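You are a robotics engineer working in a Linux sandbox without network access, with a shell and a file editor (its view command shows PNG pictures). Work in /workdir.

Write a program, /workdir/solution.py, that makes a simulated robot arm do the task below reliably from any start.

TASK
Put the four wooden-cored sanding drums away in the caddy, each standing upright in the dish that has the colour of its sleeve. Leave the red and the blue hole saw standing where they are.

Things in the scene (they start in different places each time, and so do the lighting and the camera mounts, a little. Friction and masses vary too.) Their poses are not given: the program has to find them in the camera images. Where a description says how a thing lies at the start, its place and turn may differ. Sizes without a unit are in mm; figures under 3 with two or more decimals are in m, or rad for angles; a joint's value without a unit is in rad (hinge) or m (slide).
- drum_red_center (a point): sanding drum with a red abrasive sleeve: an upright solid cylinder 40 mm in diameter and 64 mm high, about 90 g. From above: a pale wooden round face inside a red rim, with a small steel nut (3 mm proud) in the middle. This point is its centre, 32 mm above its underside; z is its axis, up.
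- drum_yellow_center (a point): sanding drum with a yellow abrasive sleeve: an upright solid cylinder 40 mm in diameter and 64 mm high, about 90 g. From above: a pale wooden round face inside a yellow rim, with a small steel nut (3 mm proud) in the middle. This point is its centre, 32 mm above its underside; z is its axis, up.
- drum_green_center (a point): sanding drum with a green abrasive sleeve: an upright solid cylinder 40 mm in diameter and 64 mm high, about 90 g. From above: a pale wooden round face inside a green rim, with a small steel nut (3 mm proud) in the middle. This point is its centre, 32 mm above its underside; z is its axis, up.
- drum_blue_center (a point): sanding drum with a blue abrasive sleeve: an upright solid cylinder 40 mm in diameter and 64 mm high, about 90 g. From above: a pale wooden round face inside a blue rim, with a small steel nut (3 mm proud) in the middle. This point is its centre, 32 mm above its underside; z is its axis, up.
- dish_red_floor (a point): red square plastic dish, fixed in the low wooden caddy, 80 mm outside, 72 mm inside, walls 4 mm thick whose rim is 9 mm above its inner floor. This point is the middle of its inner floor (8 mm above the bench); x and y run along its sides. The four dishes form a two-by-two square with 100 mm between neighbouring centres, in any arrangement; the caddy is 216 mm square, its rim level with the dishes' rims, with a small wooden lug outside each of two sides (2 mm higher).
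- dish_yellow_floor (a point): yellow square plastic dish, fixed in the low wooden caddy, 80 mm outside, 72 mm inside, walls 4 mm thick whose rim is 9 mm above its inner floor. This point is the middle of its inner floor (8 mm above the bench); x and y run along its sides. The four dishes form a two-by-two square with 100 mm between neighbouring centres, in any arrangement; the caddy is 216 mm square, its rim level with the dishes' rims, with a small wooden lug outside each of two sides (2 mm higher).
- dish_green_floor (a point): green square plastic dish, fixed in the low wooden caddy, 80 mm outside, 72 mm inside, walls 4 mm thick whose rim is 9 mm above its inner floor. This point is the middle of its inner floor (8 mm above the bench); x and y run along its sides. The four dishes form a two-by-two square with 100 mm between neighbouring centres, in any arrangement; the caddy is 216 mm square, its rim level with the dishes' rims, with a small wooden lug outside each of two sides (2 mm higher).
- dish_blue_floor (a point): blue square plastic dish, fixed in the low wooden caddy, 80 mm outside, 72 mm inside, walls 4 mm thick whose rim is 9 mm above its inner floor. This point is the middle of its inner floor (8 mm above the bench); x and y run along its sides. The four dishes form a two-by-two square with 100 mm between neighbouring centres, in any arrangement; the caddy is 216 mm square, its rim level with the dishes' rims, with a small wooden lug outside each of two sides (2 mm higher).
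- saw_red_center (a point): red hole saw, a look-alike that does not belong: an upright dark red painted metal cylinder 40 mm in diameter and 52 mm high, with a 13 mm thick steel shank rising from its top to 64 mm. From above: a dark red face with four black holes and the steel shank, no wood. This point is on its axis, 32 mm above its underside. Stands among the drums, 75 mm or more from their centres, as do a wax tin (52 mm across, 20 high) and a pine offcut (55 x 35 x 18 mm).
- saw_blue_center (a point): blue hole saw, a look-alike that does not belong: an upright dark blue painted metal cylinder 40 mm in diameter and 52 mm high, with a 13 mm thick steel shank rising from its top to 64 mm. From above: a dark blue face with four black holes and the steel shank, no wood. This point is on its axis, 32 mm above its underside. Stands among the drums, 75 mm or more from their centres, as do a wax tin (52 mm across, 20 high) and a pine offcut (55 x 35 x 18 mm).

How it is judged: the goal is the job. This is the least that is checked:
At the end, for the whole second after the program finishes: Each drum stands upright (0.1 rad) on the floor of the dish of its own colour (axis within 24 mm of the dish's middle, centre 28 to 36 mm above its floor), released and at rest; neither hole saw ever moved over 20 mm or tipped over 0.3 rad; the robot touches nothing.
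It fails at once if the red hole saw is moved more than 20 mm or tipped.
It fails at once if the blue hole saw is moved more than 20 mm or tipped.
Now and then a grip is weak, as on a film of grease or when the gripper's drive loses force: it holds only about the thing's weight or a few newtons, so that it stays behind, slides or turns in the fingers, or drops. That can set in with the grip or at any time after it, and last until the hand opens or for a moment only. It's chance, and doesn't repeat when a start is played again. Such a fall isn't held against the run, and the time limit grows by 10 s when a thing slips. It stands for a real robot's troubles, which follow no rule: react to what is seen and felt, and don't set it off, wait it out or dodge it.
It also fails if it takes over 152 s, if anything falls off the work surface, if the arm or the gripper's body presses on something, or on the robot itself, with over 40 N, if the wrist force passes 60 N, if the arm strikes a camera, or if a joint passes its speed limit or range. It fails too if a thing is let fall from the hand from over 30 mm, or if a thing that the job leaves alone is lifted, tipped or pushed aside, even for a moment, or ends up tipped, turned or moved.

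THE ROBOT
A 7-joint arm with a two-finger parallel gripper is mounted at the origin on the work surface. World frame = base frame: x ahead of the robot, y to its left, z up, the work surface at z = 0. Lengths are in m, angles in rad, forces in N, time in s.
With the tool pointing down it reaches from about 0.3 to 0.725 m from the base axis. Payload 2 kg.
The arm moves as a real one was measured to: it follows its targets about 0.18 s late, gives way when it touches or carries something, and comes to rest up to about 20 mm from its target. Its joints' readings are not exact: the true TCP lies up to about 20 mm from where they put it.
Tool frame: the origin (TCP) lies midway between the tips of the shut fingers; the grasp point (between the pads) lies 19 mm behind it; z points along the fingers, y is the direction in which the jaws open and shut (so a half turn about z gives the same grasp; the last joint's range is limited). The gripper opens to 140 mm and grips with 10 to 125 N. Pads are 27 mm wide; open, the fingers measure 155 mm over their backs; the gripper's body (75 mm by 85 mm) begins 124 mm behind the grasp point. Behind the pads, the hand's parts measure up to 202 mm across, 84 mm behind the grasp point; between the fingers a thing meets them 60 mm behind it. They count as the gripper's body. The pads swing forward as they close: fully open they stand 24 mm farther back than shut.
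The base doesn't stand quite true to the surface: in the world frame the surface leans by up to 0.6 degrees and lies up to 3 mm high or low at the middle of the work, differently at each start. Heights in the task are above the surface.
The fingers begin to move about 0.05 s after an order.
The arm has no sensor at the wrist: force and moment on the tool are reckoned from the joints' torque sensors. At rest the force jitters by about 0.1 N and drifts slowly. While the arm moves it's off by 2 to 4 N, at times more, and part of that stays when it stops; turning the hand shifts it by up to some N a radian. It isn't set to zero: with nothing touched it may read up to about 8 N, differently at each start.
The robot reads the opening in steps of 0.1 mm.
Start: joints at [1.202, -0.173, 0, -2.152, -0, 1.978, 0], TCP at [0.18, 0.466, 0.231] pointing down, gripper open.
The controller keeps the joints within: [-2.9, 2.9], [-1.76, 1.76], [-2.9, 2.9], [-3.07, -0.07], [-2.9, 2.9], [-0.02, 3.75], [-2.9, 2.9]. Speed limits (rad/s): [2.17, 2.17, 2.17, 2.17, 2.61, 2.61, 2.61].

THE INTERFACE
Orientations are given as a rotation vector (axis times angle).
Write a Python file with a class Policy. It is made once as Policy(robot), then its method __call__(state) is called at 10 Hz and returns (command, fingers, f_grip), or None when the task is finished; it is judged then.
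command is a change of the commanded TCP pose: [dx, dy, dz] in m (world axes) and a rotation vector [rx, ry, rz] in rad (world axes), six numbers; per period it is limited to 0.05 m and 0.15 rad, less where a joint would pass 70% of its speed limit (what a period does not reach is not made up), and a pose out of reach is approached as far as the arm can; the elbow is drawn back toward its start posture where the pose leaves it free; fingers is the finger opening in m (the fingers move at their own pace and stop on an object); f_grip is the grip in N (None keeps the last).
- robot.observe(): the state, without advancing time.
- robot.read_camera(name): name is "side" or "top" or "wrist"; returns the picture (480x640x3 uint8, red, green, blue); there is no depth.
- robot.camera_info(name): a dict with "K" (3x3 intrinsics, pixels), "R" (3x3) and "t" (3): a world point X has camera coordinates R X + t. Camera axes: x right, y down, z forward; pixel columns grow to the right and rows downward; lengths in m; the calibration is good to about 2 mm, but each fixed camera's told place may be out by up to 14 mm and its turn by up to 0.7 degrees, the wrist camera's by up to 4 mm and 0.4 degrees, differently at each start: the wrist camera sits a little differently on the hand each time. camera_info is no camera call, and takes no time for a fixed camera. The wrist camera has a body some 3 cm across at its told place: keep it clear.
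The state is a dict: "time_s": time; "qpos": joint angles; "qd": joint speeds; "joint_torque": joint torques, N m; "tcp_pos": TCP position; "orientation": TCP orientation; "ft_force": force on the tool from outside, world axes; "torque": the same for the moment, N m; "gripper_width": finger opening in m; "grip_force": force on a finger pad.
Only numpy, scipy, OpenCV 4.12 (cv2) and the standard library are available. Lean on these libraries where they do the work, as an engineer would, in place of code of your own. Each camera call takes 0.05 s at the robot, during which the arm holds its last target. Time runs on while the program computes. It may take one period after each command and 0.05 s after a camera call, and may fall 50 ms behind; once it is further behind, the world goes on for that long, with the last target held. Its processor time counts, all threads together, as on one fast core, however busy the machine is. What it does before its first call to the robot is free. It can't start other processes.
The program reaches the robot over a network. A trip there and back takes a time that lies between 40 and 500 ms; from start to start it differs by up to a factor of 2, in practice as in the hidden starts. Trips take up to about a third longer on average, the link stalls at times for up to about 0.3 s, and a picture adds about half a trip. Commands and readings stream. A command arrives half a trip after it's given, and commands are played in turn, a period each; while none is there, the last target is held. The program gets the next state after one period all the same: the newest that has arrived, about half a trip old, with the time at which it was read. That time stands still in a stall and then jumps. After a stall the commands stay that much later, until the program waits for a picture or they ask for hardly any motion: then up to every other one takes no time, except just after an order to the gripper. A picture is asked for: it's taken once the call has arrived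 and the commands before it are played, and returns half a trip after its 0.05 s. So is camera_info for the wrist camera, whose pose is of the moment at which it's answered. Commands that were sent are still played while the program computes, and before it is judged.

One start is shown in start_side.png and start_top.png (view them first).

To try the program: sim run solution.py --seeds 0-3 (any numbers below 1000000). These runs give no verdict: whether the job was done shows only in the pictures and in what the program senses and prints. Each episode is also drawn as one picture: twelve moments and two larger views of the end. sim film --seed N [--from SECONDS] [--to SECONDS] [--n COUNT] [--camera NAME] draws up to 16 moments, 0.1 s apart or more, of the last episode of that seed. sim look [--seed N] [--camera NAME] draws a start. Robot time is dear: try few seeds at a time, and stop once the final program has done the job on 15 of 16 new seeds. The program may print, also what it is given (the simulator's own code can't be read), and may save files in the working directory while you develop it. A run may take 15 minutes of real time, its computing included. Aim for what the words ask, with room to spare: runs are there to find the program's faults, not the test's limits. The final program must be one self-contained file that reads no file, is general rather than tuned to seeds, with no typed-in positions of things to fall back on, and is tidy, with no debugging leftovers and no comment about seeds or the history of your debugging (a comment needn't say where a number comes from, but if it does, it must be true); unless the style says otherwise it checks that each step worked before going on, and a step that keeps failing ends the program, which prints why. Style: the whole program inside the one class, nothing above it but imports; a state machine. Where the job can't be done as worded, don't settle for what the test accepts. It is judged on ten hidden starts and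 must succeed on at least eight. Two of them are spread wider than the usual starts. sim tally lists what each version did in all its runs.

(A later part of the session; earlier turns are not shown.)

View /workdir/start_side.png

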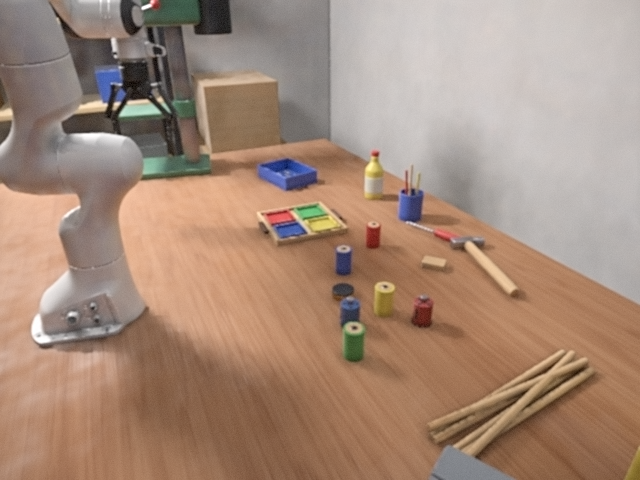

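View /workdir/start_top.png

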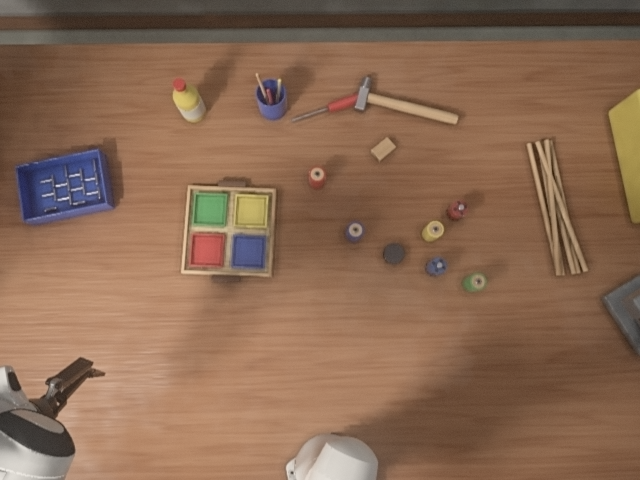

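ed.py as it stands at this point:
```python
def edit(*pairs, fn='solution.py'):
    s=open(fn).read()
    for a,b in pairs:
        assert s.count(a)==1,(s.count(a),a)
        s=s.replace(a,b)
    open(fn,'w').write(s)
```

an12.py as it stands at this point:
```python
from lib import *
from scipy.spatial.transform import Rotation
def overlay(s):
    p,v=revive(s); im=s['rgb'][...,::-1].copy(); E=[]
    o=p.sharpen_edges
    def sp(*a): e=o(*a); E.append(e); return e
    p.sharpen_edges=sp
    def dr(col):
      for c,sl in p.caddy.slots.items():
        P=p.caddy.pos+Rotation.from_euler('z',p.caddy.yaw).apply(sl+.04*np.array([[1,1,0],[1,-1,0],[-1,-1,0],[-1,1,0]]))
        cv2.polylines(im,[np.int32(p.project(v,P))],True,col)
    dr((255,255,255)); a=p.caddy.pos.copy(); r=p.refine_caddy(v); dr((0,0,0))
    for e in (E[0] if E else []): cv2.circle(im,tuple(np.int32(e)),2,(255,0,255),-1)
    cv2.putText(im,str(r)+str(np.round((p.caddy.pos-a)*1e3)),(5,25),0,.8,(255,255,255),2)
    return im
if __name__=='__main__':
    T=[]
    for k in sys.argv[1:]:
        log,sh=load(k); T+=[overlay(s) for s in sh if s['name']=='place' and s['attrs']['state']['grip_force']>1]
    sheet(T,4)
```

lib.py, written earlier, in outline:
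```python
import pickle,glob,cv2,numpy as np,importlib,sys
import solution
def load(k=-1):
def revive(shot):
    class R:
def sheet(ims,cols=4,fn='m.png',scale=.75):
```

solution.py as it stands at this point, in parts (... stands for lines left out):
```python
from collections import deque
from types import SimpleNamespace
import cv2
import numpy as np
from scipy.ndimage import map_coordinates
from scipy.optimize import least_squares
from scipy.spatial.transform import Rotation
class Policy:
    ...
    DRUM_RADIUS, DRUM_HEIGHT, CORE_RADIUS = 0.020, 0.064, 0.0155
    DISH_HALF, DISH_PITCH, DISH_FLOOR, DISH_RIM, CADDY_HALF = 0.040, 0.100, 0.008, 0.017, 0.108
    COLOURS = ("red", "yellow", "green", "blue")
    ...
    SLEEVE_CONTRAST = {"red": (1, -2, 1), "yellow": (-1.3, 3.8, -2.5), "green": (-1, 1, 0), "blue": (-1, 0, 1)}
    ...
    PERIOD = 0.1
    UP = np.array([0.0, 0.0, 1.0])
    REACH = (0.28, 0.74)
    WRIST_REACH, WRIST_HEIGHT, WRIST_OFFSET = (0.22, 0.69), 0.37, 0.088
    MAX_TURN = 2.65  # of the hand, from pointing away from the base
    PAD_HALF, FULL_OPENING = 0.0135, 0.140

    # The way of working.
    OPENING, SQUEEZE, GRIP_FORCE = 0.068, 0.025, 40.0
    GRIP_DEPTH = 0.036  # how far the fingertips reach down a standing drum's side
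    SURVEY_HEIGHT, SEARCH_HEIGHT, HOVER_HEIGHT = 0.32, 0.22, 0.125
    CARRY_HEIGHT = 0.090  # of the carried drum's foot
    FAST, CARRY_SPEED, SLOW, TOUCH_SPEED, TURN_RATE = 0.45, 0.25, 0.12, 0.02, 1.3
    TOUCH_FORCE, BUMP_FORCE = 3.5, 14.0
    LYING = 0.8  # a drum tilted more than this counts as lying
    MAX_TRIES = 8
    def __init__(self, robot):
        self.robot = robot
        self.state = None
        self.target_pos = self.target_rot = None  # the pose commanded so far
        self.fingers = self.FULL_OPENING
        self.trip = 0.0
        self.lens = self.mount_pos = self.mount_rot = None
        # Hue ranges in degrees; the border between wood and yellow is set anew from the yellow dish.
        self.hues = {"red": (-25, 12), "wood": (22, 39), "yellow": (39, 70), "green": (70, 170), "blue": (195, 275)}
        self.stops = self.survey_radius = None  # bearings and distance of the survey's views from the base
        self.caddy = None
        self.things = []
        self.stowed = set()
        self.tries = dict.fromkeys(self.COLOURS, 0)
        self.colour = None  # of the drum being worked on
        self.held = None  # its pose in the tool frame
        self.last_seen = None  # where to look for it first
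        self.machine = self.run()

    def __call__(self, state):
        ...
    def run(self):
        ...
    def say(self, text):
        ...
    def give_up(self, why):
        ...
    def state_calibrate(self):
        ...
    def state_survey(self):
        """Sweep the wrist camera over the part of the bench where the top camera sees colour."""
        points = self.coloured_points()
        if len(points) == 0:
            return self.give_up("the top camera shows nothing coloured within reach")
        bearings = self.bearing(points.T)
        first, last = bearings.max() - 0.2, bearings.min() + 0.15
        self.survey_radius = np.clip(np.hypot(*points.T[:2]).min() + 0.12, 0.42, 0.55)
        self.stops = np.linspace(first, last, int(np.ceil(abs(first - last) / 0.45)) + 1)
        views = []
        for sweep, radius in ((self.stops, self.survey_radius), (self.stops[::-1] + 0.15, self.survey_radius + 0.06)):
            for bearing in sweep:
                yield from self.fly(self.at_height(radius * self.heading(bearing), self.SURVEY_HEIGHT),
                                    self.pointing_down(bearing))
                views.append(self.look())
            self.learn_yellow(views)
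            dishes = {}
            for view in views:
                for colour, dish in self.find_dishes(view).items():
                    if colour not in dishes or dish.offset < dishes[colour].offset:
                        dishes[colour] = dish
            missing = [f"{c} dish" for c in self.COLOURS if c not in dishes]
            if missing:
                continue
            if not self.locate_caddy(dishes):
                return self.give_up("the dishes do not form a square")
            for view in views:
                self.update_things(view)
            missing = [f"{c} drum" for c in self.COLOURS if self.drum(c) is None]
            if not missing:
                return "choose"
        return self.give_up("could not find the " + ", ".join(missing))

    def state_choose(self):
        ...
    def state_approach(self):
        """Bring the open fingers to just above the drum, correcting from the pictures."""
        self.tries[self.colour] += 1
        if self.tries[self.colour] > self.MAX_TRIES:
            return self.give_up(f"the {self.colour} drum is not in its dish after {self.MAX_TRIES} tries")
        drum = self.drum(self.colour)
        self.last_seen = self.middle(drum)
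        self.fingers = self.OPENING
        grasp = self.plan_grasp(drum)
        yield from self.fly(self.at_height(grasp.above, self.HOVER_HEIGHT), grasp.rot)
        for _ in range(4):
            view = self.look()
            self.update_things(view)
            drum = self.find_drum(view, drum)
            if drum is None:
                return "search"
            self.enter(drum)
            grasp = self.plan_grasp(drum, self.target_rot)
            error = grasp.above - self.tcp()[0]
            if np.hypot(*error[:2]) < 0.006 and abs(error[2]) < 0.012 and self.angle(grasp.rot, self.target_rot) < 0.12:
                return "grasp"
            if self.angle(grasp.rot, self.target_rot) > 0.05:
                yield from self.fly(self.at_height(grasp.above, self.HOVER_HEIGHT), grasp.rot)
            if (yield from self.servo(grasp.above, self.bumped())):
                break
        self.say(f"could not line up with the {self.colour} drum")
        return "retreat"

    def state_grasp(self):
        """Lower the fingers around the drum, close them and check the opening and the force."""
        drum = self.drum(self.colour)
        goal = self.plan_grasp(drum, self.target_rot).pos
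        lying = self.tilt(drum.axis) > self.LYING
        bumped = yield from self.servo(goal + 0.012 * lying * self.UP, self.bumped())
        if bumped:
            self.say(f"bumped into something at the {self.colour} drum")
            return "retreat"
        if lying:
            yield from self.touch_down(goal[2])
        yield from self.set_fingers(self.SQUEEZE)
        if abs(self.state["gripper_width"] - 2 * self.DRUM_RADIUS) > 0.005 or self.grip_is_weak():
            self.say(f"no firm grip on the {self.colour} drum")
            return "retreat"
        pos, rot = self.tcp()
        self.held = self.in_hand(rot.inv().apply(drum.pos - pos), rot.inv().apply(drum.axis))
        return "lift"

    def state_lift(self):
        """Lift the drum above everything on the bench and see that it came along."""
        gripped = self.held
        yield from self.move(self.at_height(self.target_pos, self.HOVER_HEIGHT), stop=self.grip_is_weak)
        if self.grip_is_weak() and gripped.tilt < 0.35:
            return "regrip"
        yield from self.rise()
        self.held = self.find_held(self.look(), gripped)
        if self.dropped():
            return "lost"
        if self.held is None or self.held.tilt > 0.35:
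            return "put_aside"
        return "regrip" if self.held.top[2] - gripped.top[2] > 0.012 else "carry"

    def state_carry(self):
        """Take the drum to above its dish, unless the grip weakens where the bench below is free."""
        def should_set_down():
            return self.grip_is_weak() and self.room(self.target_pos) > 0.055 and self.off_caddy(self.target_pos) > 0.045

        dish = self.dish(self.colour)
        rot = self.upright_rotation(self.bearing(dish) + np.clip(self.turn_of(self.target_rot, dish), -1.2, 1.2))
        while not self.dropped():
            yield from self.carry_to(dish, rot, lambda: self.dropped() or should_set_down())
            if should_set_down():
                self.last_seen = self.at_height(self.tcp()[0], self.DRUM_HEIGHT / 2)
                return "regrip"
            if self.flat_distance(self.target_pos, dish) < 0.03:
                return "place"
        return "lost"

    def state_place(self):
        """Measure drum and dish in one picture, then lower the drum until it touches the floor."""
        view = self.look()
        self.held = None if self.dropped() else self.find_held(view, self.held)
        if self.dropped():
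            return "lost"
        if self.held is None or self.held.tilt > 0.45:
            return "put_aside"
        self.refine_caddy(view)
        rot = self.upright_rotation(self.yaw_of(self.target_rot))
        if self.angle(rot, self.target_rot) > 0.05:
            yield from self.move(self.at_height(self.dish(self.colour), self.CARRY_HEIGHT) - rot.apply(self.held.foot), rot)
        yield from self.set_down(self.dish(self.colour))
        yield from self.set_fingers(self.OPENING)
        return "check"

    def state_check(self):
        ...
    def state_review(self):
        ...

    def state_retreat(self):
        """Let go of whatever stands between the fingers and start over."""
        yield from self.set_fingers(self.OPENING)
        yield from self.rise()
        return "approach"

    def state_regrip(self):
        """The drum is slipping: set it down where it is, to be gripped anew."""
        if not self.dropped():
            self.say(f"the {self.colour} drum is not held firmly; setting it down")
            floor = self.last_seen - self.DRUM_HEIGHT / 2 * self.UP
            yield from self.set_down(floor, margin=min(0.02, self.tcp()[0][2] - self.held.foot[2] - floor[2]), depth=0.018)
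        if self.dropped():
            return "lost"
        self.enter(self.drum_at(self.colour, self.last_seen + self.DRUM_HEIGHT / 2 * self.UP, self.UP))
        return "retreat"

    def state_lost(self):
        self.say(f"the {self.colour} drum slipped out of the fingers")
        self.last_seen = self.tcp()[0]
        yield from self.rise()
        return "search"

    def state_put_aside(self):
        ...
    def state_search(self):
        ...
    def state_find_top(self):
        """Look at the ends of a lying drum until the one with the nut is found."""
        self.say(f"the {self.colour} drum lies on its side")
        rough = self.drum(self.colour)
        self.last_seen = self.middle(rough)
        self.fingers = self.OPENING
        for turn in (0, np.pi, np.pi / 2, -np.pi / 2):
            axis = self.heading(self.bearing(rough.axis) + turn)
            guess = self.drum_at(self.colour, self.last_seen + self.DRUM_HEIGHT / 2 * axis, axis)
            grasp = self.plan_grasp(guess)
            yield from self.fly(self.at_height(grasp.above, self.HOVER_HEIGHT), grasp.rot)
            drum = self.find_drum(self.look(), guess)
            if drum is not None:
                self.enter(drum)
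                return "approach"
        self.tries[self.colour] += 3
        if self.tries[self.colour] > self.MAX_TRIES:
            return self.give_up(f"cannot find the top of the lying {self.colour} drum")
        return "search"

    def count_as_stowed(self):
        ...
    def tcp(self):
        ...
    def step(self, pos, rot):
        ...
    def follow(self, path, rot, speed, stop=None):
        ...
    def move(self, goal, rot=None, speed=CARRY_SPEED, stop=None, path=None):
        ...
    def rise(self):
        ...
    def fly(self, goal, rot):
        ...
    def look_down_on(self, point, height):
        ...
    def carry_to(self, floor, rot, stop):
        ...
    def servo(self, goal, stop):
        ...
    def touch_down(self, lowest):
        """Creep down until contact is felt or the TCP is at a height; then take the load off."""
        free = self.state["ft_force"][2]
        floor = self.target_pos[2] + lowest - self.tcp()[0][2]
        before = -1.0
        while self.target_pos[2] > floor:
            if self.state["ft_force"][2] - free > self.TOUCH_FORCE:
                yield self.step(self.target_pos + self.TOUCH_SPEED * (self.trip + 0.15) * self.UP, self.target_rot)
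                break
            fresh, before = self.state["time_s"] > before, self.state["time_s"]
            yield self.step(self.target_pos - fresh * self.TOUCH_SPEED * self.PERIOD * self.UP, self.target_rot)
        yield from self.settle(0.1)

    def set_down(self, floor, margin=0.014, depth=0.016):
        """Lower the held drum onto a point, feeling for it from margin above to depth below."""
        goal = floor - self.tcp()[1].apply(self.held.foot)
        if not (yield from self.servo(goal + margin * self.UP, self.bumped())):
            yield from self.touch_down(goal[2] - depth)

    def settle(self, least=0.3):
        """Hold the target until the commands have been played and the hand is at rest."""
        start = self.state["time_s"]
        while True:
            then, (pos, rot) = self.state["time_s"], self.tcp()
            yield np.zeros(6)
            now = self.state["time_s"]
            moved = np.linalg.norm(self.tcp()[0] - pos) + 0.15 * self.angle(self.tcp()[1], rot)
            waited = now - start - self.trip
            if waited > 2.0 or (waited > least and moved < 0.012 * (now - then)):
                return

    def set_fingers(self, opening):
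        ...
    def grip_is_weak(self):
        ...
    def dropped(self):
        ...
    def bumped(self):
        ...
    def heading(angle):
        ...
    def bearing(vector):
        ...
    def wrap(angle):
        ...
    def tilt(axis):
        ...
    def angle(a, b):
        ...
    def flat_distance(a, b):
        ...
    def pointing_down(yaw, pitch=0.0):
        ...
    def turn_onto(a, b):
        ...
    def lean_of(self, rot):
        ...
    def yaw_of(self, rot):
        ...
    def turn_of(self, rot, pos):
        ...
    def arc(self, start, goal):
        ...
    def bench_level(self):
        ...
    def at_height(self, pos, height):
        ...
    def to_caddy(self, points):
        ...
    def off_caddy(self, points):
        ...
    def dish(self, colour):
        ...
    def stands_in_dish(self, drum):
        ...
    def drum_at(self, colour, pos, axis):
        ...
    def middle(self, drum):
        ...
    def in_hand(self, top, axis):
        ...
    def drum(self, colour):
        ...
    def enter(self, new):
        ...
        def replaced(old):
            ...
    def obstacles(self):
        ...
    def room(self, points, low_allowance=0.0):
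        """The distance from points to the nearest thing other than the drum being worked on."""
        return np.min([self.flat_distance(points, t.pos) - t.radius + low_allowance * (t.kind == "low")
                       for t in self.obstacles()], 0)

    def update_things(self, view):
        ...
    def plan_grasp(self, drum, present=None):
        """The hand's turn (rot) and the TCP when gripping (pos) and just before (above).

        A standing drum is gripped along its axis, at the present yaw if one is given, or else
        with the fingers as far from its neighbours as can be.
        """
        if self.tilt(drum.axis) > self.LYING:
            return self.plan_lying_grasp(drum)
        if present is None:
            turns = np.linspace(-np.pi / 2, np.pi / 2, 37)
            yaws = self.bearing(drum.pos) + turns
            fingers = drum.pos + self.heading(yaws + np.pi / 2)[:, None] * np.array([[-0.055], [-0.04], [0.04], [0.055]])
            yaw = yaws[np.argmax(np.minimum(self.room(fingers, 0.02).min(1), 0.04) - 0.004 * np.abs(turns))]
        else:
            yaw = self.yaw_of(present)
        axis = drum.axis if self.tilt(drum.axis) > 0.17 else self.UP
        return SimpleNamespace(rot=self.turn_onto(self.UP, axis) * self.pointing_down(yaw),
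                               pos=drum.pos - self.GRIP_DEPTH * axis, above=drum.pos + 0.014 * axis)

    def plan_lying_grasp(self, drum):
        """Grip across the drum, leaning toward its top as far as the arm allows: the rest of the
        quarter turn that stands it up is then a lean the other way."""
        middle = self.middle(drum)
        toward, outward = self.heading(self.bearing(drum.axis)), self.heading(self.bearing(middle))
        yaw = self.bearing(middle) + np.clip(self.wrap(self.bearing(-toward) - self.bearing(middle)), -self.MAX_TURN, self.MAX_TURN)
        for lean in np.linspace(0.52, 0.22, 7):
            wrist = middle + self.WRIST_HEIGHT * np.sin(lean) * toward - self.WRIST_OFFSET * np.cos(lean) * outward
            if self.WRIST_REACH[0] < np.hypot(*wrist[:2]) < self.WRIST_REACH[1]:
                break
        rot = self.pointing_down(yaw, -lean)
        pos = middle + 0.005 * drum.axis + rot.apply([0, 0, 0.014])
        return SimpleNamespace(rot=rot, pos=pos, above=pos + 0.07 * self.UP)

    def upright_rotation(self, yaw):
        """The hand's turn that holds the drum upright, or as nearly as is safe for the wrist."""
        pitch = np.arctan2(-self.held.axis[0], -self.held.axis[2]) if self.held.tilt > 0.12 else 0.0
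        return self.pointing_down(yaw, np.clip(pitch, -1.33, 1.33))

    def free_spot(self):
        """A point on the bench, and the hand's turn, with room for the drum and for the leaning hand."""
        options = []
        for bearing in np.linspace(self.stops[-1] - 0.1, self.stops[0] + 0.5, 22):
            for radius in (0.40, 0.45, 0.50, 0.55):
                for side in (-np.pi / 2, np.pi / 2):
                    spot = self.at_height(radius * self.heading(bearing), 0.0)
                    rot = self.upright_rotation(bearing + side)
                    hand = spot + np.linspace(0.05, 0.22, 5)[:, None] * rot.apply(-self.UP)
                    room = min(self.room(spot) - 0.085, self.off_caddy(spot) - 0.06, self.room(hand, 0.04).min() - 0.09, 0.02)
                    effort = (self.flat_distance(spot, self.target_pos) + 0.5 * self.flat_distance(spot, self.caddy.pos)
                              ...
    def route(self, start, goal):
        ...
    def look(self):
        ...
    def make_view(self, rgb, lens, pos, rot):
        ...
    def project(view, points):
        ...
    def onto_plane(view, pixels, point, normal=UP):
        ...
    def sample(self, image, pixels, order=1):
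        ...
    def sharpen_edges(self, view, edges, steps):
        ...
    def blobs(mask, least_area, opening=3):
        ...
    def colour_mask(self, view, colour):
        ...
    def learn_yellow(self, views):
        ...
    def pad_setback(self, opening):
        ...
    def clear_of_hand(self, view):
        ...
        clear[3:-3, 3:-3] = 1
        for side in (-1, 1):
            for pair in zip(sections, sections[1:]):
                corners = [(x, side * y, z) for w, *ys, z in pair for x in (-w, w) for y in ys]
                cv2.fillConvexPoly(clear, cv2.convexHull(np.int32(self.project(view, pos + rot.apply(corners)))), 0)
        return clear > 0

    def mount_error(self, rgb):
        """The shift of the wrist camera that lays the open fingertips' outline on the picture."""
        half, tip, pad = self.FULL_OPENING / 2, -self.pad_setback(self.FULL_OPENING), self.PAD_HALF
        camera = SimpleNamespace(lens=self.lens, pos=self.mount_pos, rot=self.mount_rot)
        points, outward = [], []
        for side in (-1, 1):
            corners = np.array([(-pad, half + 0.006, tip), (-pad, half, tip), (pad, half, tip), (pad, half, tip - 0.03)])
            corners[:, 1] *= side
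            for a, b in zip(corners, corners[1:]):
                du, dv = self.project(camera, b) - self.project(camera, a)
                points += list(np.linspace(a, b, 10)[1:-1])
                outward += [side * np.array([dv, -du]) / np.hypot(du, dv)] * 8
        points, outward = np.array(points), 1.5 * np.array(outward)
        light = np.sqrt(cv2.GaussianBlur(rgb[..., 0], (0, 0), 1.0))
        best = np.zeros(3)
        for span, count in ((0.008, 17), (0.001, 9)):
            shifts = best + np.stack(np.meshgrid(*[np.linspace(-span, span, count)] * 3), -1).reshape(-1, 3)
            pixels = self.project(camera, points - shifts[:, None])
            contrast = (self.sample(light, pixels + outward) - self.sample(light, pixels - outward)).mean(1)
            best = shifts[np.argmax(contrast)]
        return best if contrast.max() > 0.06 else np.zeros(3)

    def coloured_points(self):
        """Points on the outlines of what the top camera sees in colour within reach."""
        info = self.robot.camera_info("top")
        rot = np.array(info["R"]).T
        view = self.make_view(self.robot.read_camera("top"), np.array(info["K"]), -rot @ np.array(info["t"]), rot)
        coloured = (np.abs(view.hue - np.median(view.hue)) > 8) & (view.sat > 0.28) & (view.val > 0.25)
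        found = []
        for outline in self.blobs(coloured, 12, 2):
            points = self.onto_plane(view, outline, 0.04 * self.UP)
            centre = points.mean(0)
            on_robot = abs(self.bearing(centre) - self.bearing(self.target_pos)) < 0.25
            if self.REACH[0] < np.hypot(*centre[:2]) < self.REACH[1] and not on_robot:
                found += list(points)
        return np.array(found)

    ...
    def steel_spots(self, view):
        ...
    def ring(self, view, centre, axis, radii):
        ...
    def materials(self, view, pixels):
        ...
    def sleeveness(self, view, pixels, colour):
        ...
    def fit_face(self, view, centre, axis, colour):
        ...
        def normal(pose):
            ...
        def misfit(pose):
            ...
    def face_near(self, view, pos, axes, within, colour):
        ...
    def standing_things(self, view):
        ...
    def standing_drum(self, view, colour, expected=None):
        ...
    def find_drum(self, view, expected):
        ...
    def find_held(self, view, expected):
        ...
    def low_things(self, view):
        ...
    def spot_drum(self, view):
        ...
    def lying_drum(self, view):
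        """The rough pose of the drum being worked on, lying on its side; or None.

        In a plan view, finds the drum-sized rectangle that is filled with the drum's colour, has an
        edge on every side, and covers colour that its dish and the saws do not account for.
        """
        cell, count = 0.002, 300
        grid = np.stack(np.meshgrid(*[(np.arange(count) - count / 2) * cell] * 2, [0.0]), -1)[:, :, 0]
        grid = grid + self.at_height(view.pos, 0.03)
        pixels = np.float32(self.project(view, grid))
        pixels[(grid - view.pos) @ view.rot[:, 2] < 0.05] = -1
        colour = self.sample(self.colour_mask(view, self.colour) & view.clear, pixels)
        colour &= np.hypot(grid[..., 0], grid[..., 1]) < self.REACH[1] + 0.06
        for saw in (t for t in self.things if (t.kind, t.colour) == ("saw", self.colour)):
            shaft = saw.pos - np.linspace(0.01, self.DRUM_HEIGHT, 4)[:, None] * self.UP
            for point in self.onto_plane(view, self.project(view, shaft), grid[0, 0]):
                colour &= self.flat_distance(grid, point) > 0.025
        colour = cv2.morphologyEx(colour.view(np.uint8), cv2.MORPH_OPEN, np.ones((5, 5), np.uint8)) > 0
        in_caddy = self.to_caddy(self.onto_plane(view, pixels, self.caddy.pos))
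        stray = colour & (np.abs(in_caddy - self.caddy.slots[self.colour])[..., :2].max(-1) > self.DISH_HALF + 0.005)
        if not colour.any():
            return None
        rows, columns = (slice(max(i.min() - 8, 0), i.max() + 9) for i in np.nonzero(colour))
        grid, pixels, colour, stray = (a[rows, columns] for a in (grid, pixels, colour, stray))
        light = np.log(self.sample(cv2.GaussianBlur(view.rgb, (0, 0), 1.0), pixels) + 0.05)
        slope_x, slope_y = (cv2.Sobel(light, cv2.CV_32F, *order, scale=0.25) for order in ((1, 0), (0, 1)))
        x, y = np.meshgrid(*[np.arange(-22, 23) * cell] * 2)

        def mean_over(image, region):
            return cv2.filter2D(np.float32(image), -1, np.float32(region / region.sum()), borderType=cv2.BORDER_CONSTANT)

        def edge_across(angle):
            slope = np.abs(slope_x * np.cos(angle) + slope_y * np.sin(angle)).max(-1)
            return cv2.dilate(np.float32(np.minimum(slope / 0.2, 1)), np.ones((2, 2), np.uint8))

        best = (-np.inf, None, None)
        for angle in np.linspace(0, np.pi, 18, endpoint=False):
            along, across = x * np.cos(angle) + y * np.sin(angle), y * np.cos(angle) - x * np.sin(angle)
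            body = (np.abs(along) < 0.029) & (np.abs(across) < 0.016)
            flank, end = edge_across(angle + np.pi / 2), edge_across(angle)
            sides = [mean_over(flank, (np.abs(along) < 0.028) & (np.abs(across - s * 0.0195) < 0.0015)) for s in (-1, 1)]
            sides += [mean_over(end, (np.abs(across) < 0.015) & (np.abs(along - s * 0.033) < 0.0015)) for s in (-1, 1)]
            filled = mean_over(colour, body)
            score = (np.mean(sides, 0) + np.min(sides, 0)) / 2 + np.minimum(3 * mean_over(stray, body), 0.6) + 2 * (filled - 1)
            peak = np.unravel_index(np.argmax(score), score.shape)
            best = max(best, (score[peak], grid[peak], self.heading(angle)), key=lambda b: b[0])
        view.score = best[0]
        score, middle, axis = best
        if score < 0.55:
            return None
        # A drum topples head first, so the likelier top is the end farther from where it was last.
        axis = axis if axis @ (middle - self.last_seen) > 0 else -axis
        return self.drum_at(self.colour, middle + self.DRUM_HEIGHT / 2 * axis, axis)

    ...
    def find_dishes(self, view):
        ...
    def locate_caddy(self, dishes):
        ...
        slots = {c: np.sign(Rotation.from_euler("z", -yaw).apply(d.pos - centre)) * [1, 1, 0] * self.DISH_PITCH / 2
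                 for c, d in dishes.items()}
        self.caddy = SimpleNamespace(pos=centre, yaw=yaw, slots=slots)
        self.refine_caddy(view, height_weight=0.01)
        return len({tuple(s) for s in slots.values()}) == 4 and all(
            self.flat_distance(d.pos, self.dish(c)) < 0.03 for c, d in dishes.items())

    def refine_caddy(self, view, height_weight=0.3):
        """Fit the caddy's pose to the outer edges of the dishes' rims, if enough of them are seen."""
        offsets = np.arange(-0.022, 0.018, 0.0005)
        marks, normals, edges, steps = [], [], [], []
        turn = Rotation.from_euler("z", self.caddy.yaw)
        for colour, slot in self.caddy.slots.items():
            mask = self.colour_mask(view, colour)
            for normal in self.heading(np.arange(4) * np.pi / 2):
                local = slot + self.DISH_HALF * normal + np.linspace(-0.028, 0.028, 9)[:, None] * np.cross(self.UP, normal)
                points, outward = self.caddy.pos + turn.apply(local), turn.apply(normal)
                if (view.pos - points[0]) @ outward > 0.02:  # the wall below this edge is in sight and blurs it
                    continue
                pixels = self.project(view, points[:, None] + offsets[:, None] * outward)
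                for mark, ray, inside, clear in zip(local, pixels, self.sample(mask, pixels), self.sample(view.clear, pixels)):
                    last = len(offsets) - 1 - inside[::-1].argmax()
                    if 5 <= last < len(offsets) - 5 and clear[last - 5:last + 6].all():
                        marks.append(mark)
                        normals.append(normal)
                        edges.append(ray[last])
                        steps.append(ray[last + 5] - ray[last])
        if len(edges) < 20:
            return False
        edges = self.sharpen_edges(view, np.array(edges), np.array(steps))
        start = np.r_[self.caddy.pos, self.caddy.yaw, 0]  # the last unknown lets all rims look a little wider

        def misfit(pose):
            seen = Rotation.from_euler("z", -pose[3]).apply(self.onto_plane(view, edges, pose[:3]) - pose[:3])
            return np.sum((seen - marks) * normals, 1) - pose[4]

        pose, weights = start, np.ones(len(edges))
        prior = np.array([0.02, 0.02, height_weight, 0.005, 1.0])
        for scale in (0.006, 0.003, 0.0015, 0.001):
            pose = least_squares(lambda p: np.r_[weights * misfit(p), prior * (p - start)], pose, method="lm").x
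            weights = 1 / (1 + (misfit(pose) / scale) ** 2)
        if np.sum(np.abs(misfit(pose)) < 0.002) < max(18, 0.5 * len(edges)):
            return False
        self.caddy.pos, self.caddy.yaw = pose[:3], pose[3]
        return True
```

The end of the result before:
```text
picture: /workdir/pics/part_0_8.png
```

```bash
cd /workdir; python3 - <<'E'
from ed import edit
edit(
('''                if (view.pos - points[0]) @ outward > 0.02:  # the wall below this edge is in sight and blurs it''','''                if (view.pos - points[0]) @ outward > 0.07:  # too much of the wall below this edge is in sight'''),
("self.sample(mask, pixels), self.sample(view.clear, pixels)):","self.sample(mask, pixels), self.sample(open_view, pixels)):"),
('''        turn = Rotation.from_euler("z", self.caddy.yaw)
        for colour, slot''','''        turn = Rotation.from_euler("z", self.caddy.yaw)
        open_view = self.clear_of_drums(view)
        for colour, slot'''),
('''    def mount_error(''','''    def clear_of_drums(self, view):
        """The pixels that show neither the hand nor a drum, held or standing."""
        drums = [(t.pos, t.axis) for t in self.things if t.kind == "drum" and t.colour != self.colour]
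        if self.held is not None and not self.grip_is_weak():
            pos, rot = self.tcp()
            drums.append((pos + rot.apply(self.held.top), rot.apply(self.held.axis)))
        clear = np.uint8(view.clear)
        for top, axis in drums:
            if self.off_caddy(top) < self.DRUM_RADIUS and self.flat_distance(top, view.pos) < 0.3:
                ends = [self.ring(view, top - depth * axis, axis, [self.DRUM_RADIUS + 0.003]) for depth in (0, self.DRUM_HEIGHT)]
                cv2.fillConvexPoly(clear, cv2.convexHull(np.int32(ends).reshape(-1, 2)), 0)
        return clear > 0

    def mount_error('''),
("prior = np.array([0.02, 0.02, height_weight","prior = np.array([0.15, 0.15, height_weight"),
)
E
python3 an12.py 1724 0733 0653 0869
```

View /workdir/m.png

View /workdir/pics/part_0_8.png

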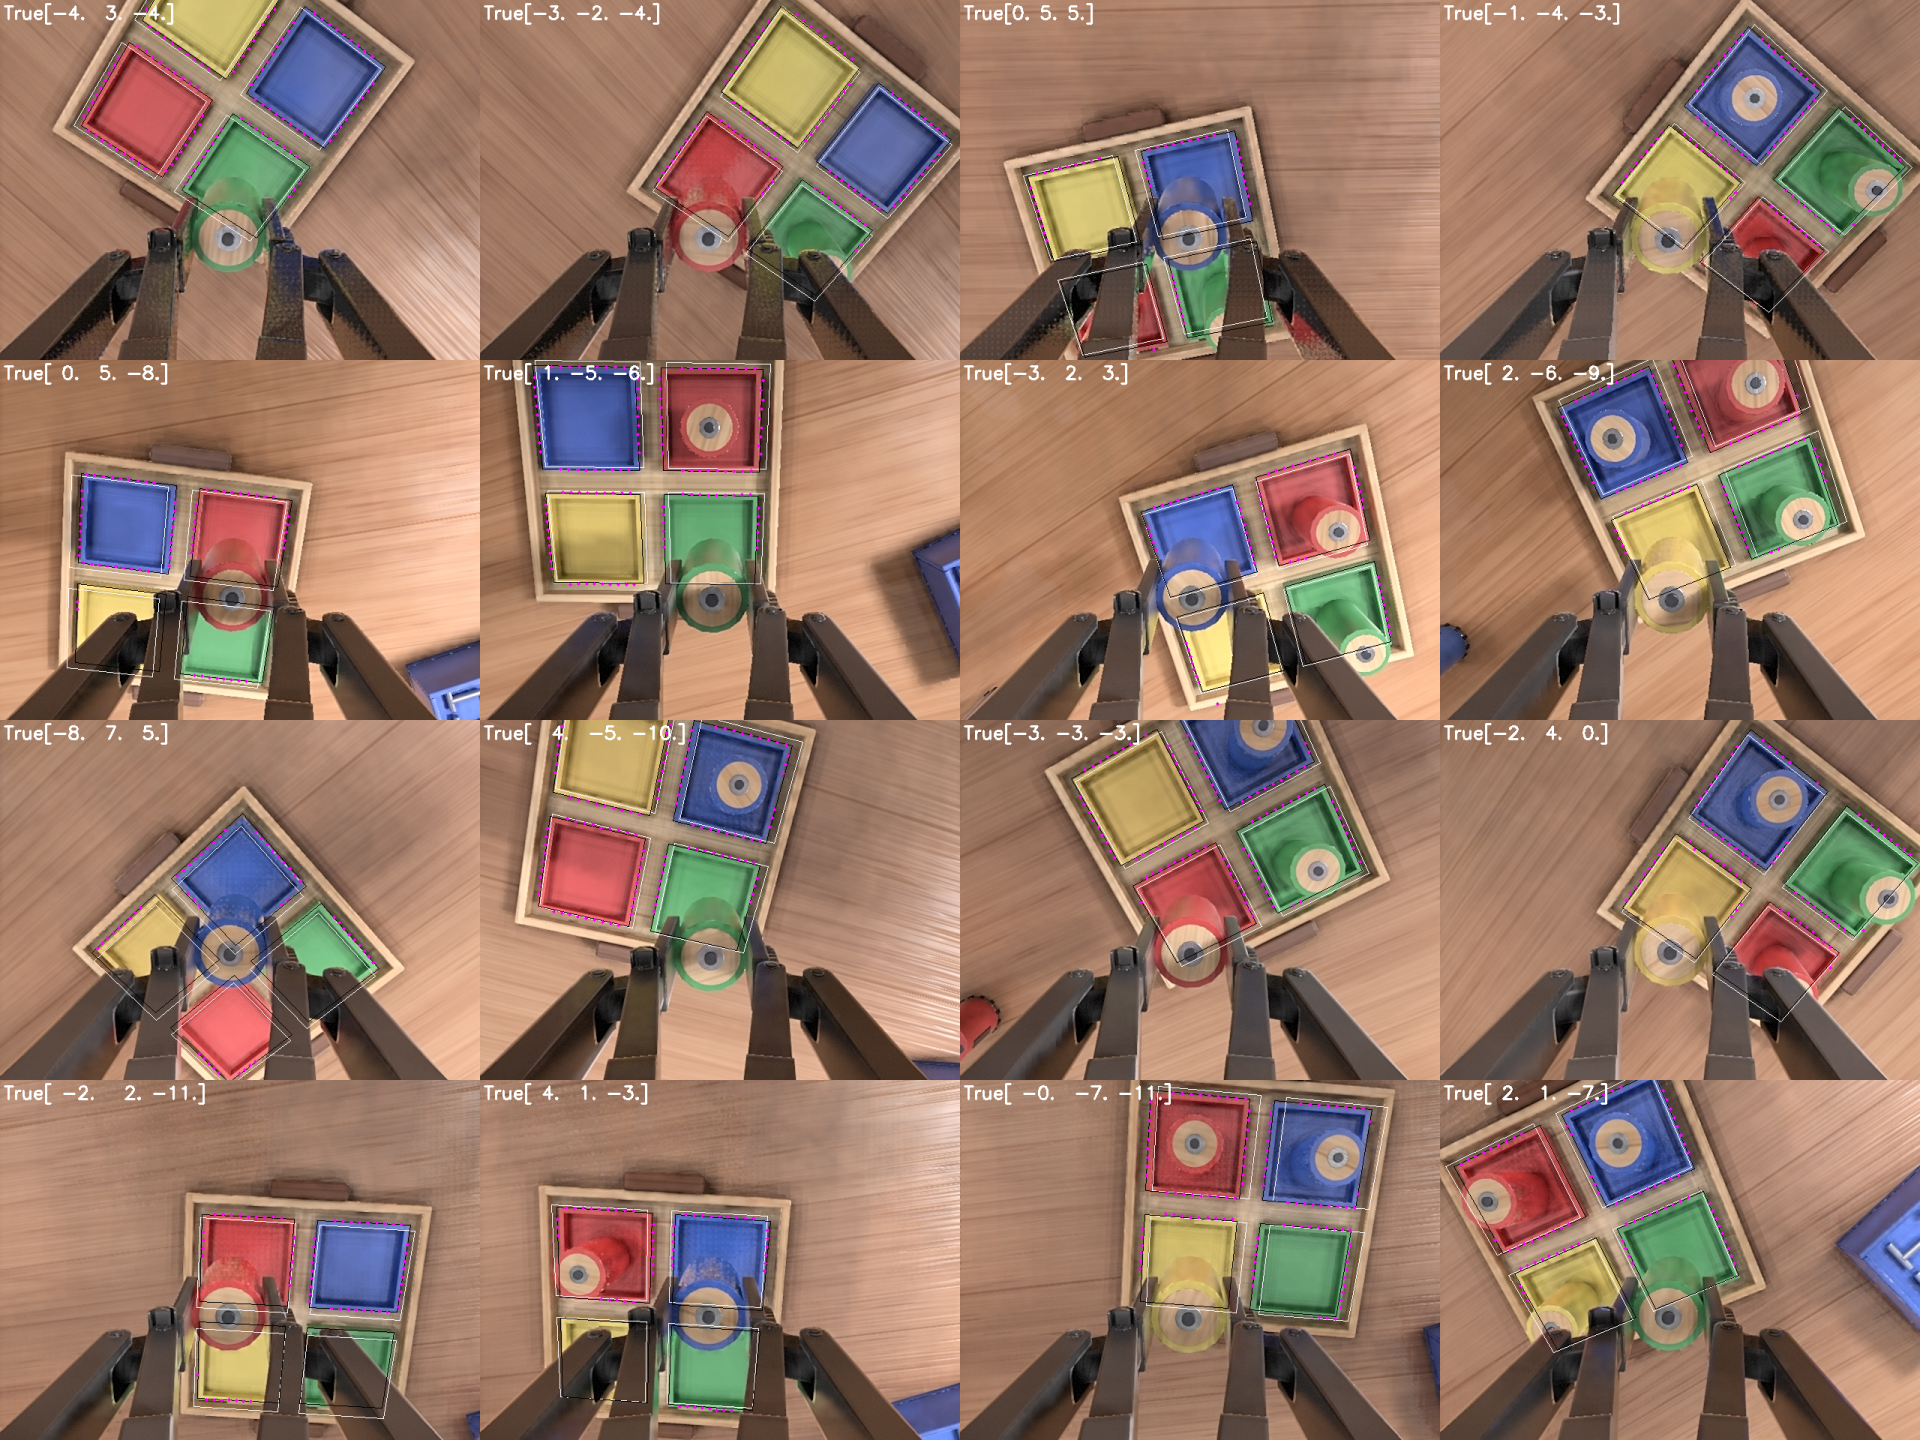

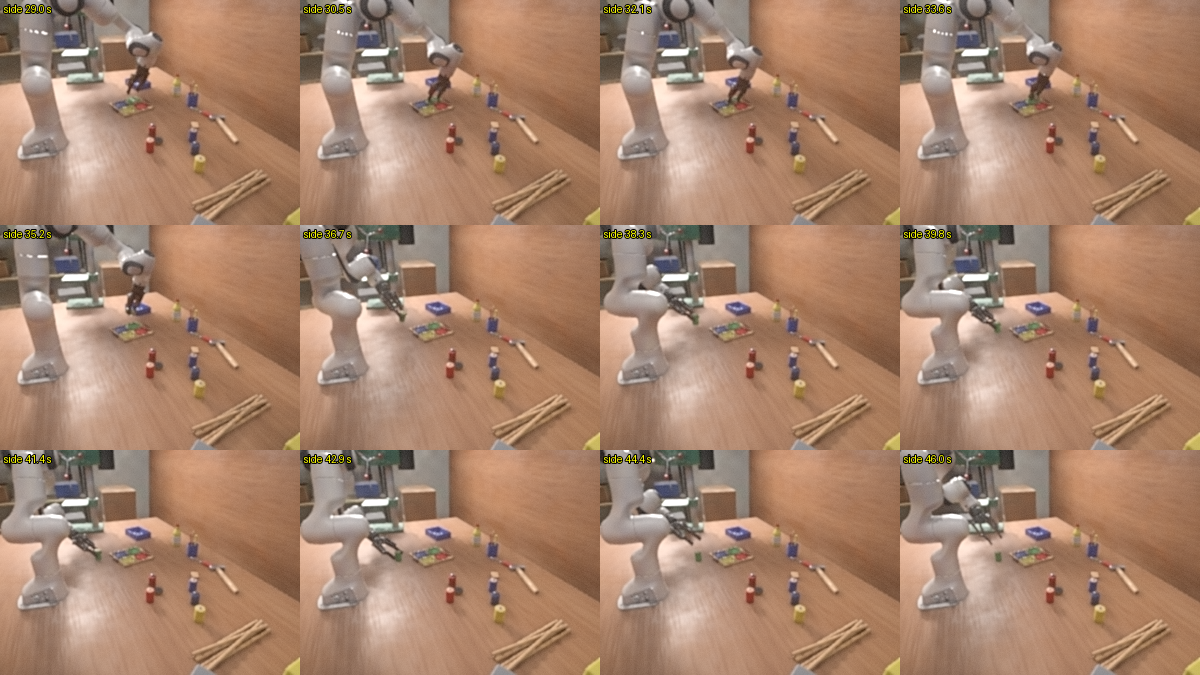

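```bash
cd /workdir; python3 - <<'E'
from ed import edit
s=open('solution.py').read()
def between(a,b,new):
    global s
    i=s.index(a); j=s.index(b,i); s=s[:i]+new+s[j:]
between("    def state_lift(","    def state_place(",'''    def state_lift(self):
        """Lift the drum above everything on the bench and see that it came along."""
        gripped, self.rest = self.held, self.tcp()[0]
        yield from self.move(self.at_height(self.target_pos, self.HOVER_HEIGHT), stop=self.grip_is_weak)
        if self.grip_is_weak():
            return "regrip"
        yield from self.rise()
        self.held = self.find_held(self.look(), gripped)
        if self.dropped():
            return "lost"
        if self.held is None or self.held.tilt > 0.35:
            return "put_aside"
        slid = self.held.top[2] - gripped.top[2]
        if slid > 0.012:
            self.rest = self.rest + slid * self.UP
            return "regrip"
        return "carry"

    def state_carry(self):
        """Take the drum to above its dish, unless the grip weakens where the bench below is free."""
        def should_set_down():
            return self.grip_is_weak() and self.room(self.target_pos) > 0.055 and self.off_caddy(self.target_pos) > 0.045

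        dish = self.dish(self.colour)
        rot = self.upright_rotation(self.bearing(dish) + np.clip(self.turn_of(self.target_rot, dish), -1.2, 1.2))
        for _ in range(3):
            yield from self.carry_to(dish, rot, lambda: self.dropped() or should_set_down())
            if self.dropped():
                return "lost"
            if should_set_down():
                spot = self.at_height(self.target_pos, 0.0)
                self.rest = spot - self.target_rot.apply(self.held.foot)
                self.enter(self.drum_at(self.colour, spot + self.DRUM_HEIGHT * self.UP, self.UP))
                return "regrip"
            if self.flat_distance(self.target_pos + rot.apply(self.held.foot), dish) < 0.01:
                return "place"
        return "put_aside"

''')
between("    def state_regrip(","    def state_lost(",'''    def state_regrip(self):
        """The drum is not held firmly: set it down where it is, to be gripped anew."""
        if not self.dropped():
            self.say(f"the {self.colour} drum is not held firmly; setting it down")
            yield from self.lower_to(self.rest, depth=0.005)
        return "lost" if self.dropped() else "retreat"

''')
between("    def set_down(","    def settle(",'''    def lower_to(self, goal, margin=0.016, depth=0.009):
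        """Lower the held drum until the TCP is at goal, feeling for contact from margin above to depth below."""
        bumped = self.bumped()
        start = goal + np.clip(self.tcp()[0][2] - goal[2], 0, margin) * self.UP
        if not (yield from self.servo(start, lambda: bumped() or self.dropped())):
            yield from self.touch_down(goal[2] - depth)

''')
between("    def plan_lying_grasp(","    def upright_rotation(",'''    def plan_lying_grasp(self, drum):
        """Grip across the drum, leaning toward its top as far as the arm and the neighbours allow.

        The rest of the quarter turn that stands the drum up is then a lean the other way.
        """
        middle = self.middle(drum)
        toward, outward = self.heading(self.bearing(drum.axis)), self.heading(self.bearing(middle))
        turn = np.clip(self.wrap(self.bearing(-toward) - self.bearing(middle)), -self.MAX_TURN, self.MAX_TURN)
        options = []
        for lean in np.linspace(0.22, 0.52, 7):
            wrist = middle + self.WRIST_HEIGHT * np.sin(lean) * toward - self.WRIST_OFFSET * np.cos(lean) * outward
            radius = np.hypot(*wrist[:2])
            strain = max(self.WRIST_REACH[0] - radius, radius - self.WRIST_REACH[1], 0)
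            rot = self.pointing_down(self.bearing(middle) + turn, -lean)
            for opening in (self.OPENING, self.NARROW_OPENING):
                for shift in (0.005, 0.016, -0.006):
                    pos = middle + shift * drum.axis + rot.apply([0, 0, 0.014])
                    backs = [(x, side * (opening / 2 + thickness), z) for x in (-self.PAD_HALF, 0, self.PAD_HALF)
                             for side in (-1, 1) for thickness, z in ((0.008, 0), (0.012, -0.03), (0.02, -0.06))]
                    room = min(self.room(pos + rot.apply(backs)).min(), 0.008)
                    merit = room - strain + 0.01 * lean + 0.1 * opening - 0.2 * abs(shift - 0.005)
                    options.append((merit, SimpleNamespace(rot=rot, pos=pos, above=pos + 0.07 * self.UP, opening=opening)))
        return max(options, key=lambda option: option[0])[1]

''')
open('solution.py','w').write(s)
edit(
("OPENING, SQUEEZE, GRIP_FORCE = 0.068, 0.025, 40.0","OPENING, NARROW_OPENING, SQUEEZE, GRIP_FORCE = 0.068, 0.054, 0.025, 40.0"),
("pos=drum.pos - self.GRIP_DEPTH * axis, above=drum.pos + 0.014 * axis)","pos=drum.pos - self.GRIP_DEPTH * axis, above=drum.pos + 0.014 * axis, opening=self.OPENING)"),
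("The hand's turn (rot) and the TCP when gripping (pos) and just before (above).","The hand's turn (rot), the TCP when gripping (pos) and just before (above), and the opening."),
('''        self.fingers = self.OPENING
        grasp = self.plan_grasp(drum)
''','''        grasp = self.plan_grasp(drum)
        self.fingers = grasp.opening
'''),
('''            grasp = self.plan_grasp(drum, self.target_rot)
            error''','''            self.grasp = grasp = self.plan_grasp(drum, self.target_rot)
            self.fingers = grasp.opening
            error'''),
("        goal = self.plan_grasp(drum, self.target_rot).pos\n","        goal = self.grasp.pos\n"),
('''        yield from self.set_fingers(self.OPENING)
        yield from self.rise()
        return "approach"''','''        yield from self.set_fingers(self.grasp.opening)
        yield from self.rise()
        return "approach"'''),
("        self.held = None  # its pose in the tool frame\n","        self.grasp = None  # how it is to be gripped\n        self.held = None  # its pose in the tool frame\n        self.rest = None  # where the TCP is when it rests on the bench\n"),
('''        yield from self.set_down(self.dish(self.colour))
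''','''        yield from self.lower_to(self.dish(self.colour) - self.tcp()[1].apply(self.held.foot))
        if self.dropped():
            return "lost"
'''),
('''        if self.dropped():
            return "lost"
        yield from self.set_down(spot, margin=0.025, depth=0.025 if known else 0.045)
''','''        if not self.dropped():
            yield from self.lower_to(spot - self.tcp()[1].apply(self.held.foot), 0.02, 0.012 if known else 0.04)
        if self.dropped():
            return "lost"
'''),
("        while self.target_pos[2] > floor:","        while self.target_pos[2] > floor and not self.dropped():"),
("        view.score = best[0]\n",""),
("score < 0.55","score < 0.7"),
("if self.REACH[0] < np.hypot(*centre[:2]) < self.REACH[1] and not","if self.REACH[0] < np.hypot(*centre[:2]) < self.REACH[1] + 0.03 and not"),
('''        views = []
        for sweep, radius in ((self.stops, self.survey_radius), (self.stops[::-1] + 0.15, self.survey_radius + 0.06)):''','''        wider = np.linspace(last - 0.25, first + 0.25, len(self.stops) + 1)
        views = []
        for sweep, radius in ((self.stops, self.survey_radius), (wider, self.survey_radius + 0.06)):'''),
("height_weight=0.3","height_weight=0.4"),
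('''        return np.min([self.flat_distance(points, t.pos) - t.radius + low_allowance * (t.kind == "low")
                       for t in self.obstacles()], 0)''','''        return np.min([self.flat_distance(points, t.pos) - t.radius + low_allowance * (t.kind == "low")
                       for t in self.obstacles()], 0)'''),
)
E
cat > an13.py <<'E'
from lib import *
import time
src=open('solution.py').read().replace("        score, middle, axis = best\n","        score, middle, axis = best; view.score=score\n")
exec(src,solution.__dict__)
for k in ('0733','0653','0725','0648','0947','0869','1724'):
    log,sh=load(k); o=[]
    for s in sh:
        if s['name'] in('check','search') or (s is sh[1]):
            p,v=revive(s); a=sh[-1]['attrs']; p.caddy=p.caddy or a['caddy']; p.hues=a['hues']; p.last_seen=p.caddy.pos
            for c in p.COLOURS:
                if c in p.stowed or (c==s['attrs']['colour'] and s['name']=='check'): continue
                p.colour=c; v.score=-9; t=time.process_time(); p.lying_drum(v); o.append('%s%.2f'%(c[0],v.score)); dt=time.process_time()-t
    print(k,' '.join(o),dt)
E
OMP_NUM_THREADS=1 python3 an13.py
```

```text
0733 r0.51 y0.47 g0.65 b0.62 y0.12 g0.49 b0.60 y0.58 b0.56 y-0.50 b-9.00 y0.53 0.8686662319999989
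0653 r0.54 y0.55 g0.53 b0.64 r0.53 y-0.28 g0.63 r0.55 y0.94 y0.58 b0.79 0.7938034069999986
0725 r0.75 y0.62 g0.53 b0.48 y0.63 g0.50 b0.47 g0.47 b-1.14 g0.66 g0.81 0.8772114259999988
0648 r0.99 y0.63 g0.58 b0.91 r0.54 g0.56 b0.05 g0.59 b0.55 b0.56 0.8284536390000028
0947 r0.87 y0.59 g0.49 b0.64 y0.93 g0.55 b0.55 y-0.75 g0.50 g0.51 0.8118310840000049
0869 r0.54 y0.45 g0.69 b0.53 y0.53 g-9.00 b0.55 y-1.09 g0.51 g0.52 0.8868650470000006
1724 r0.60 y0.54 g0.64 b0.58 r0.64 y0.34 g1.58 b0.84 r0.54 y0.56 b0.56 r1.59 y0.97 b0.60 y0.52 b0.56 y0.54 0.8404426169999937
```

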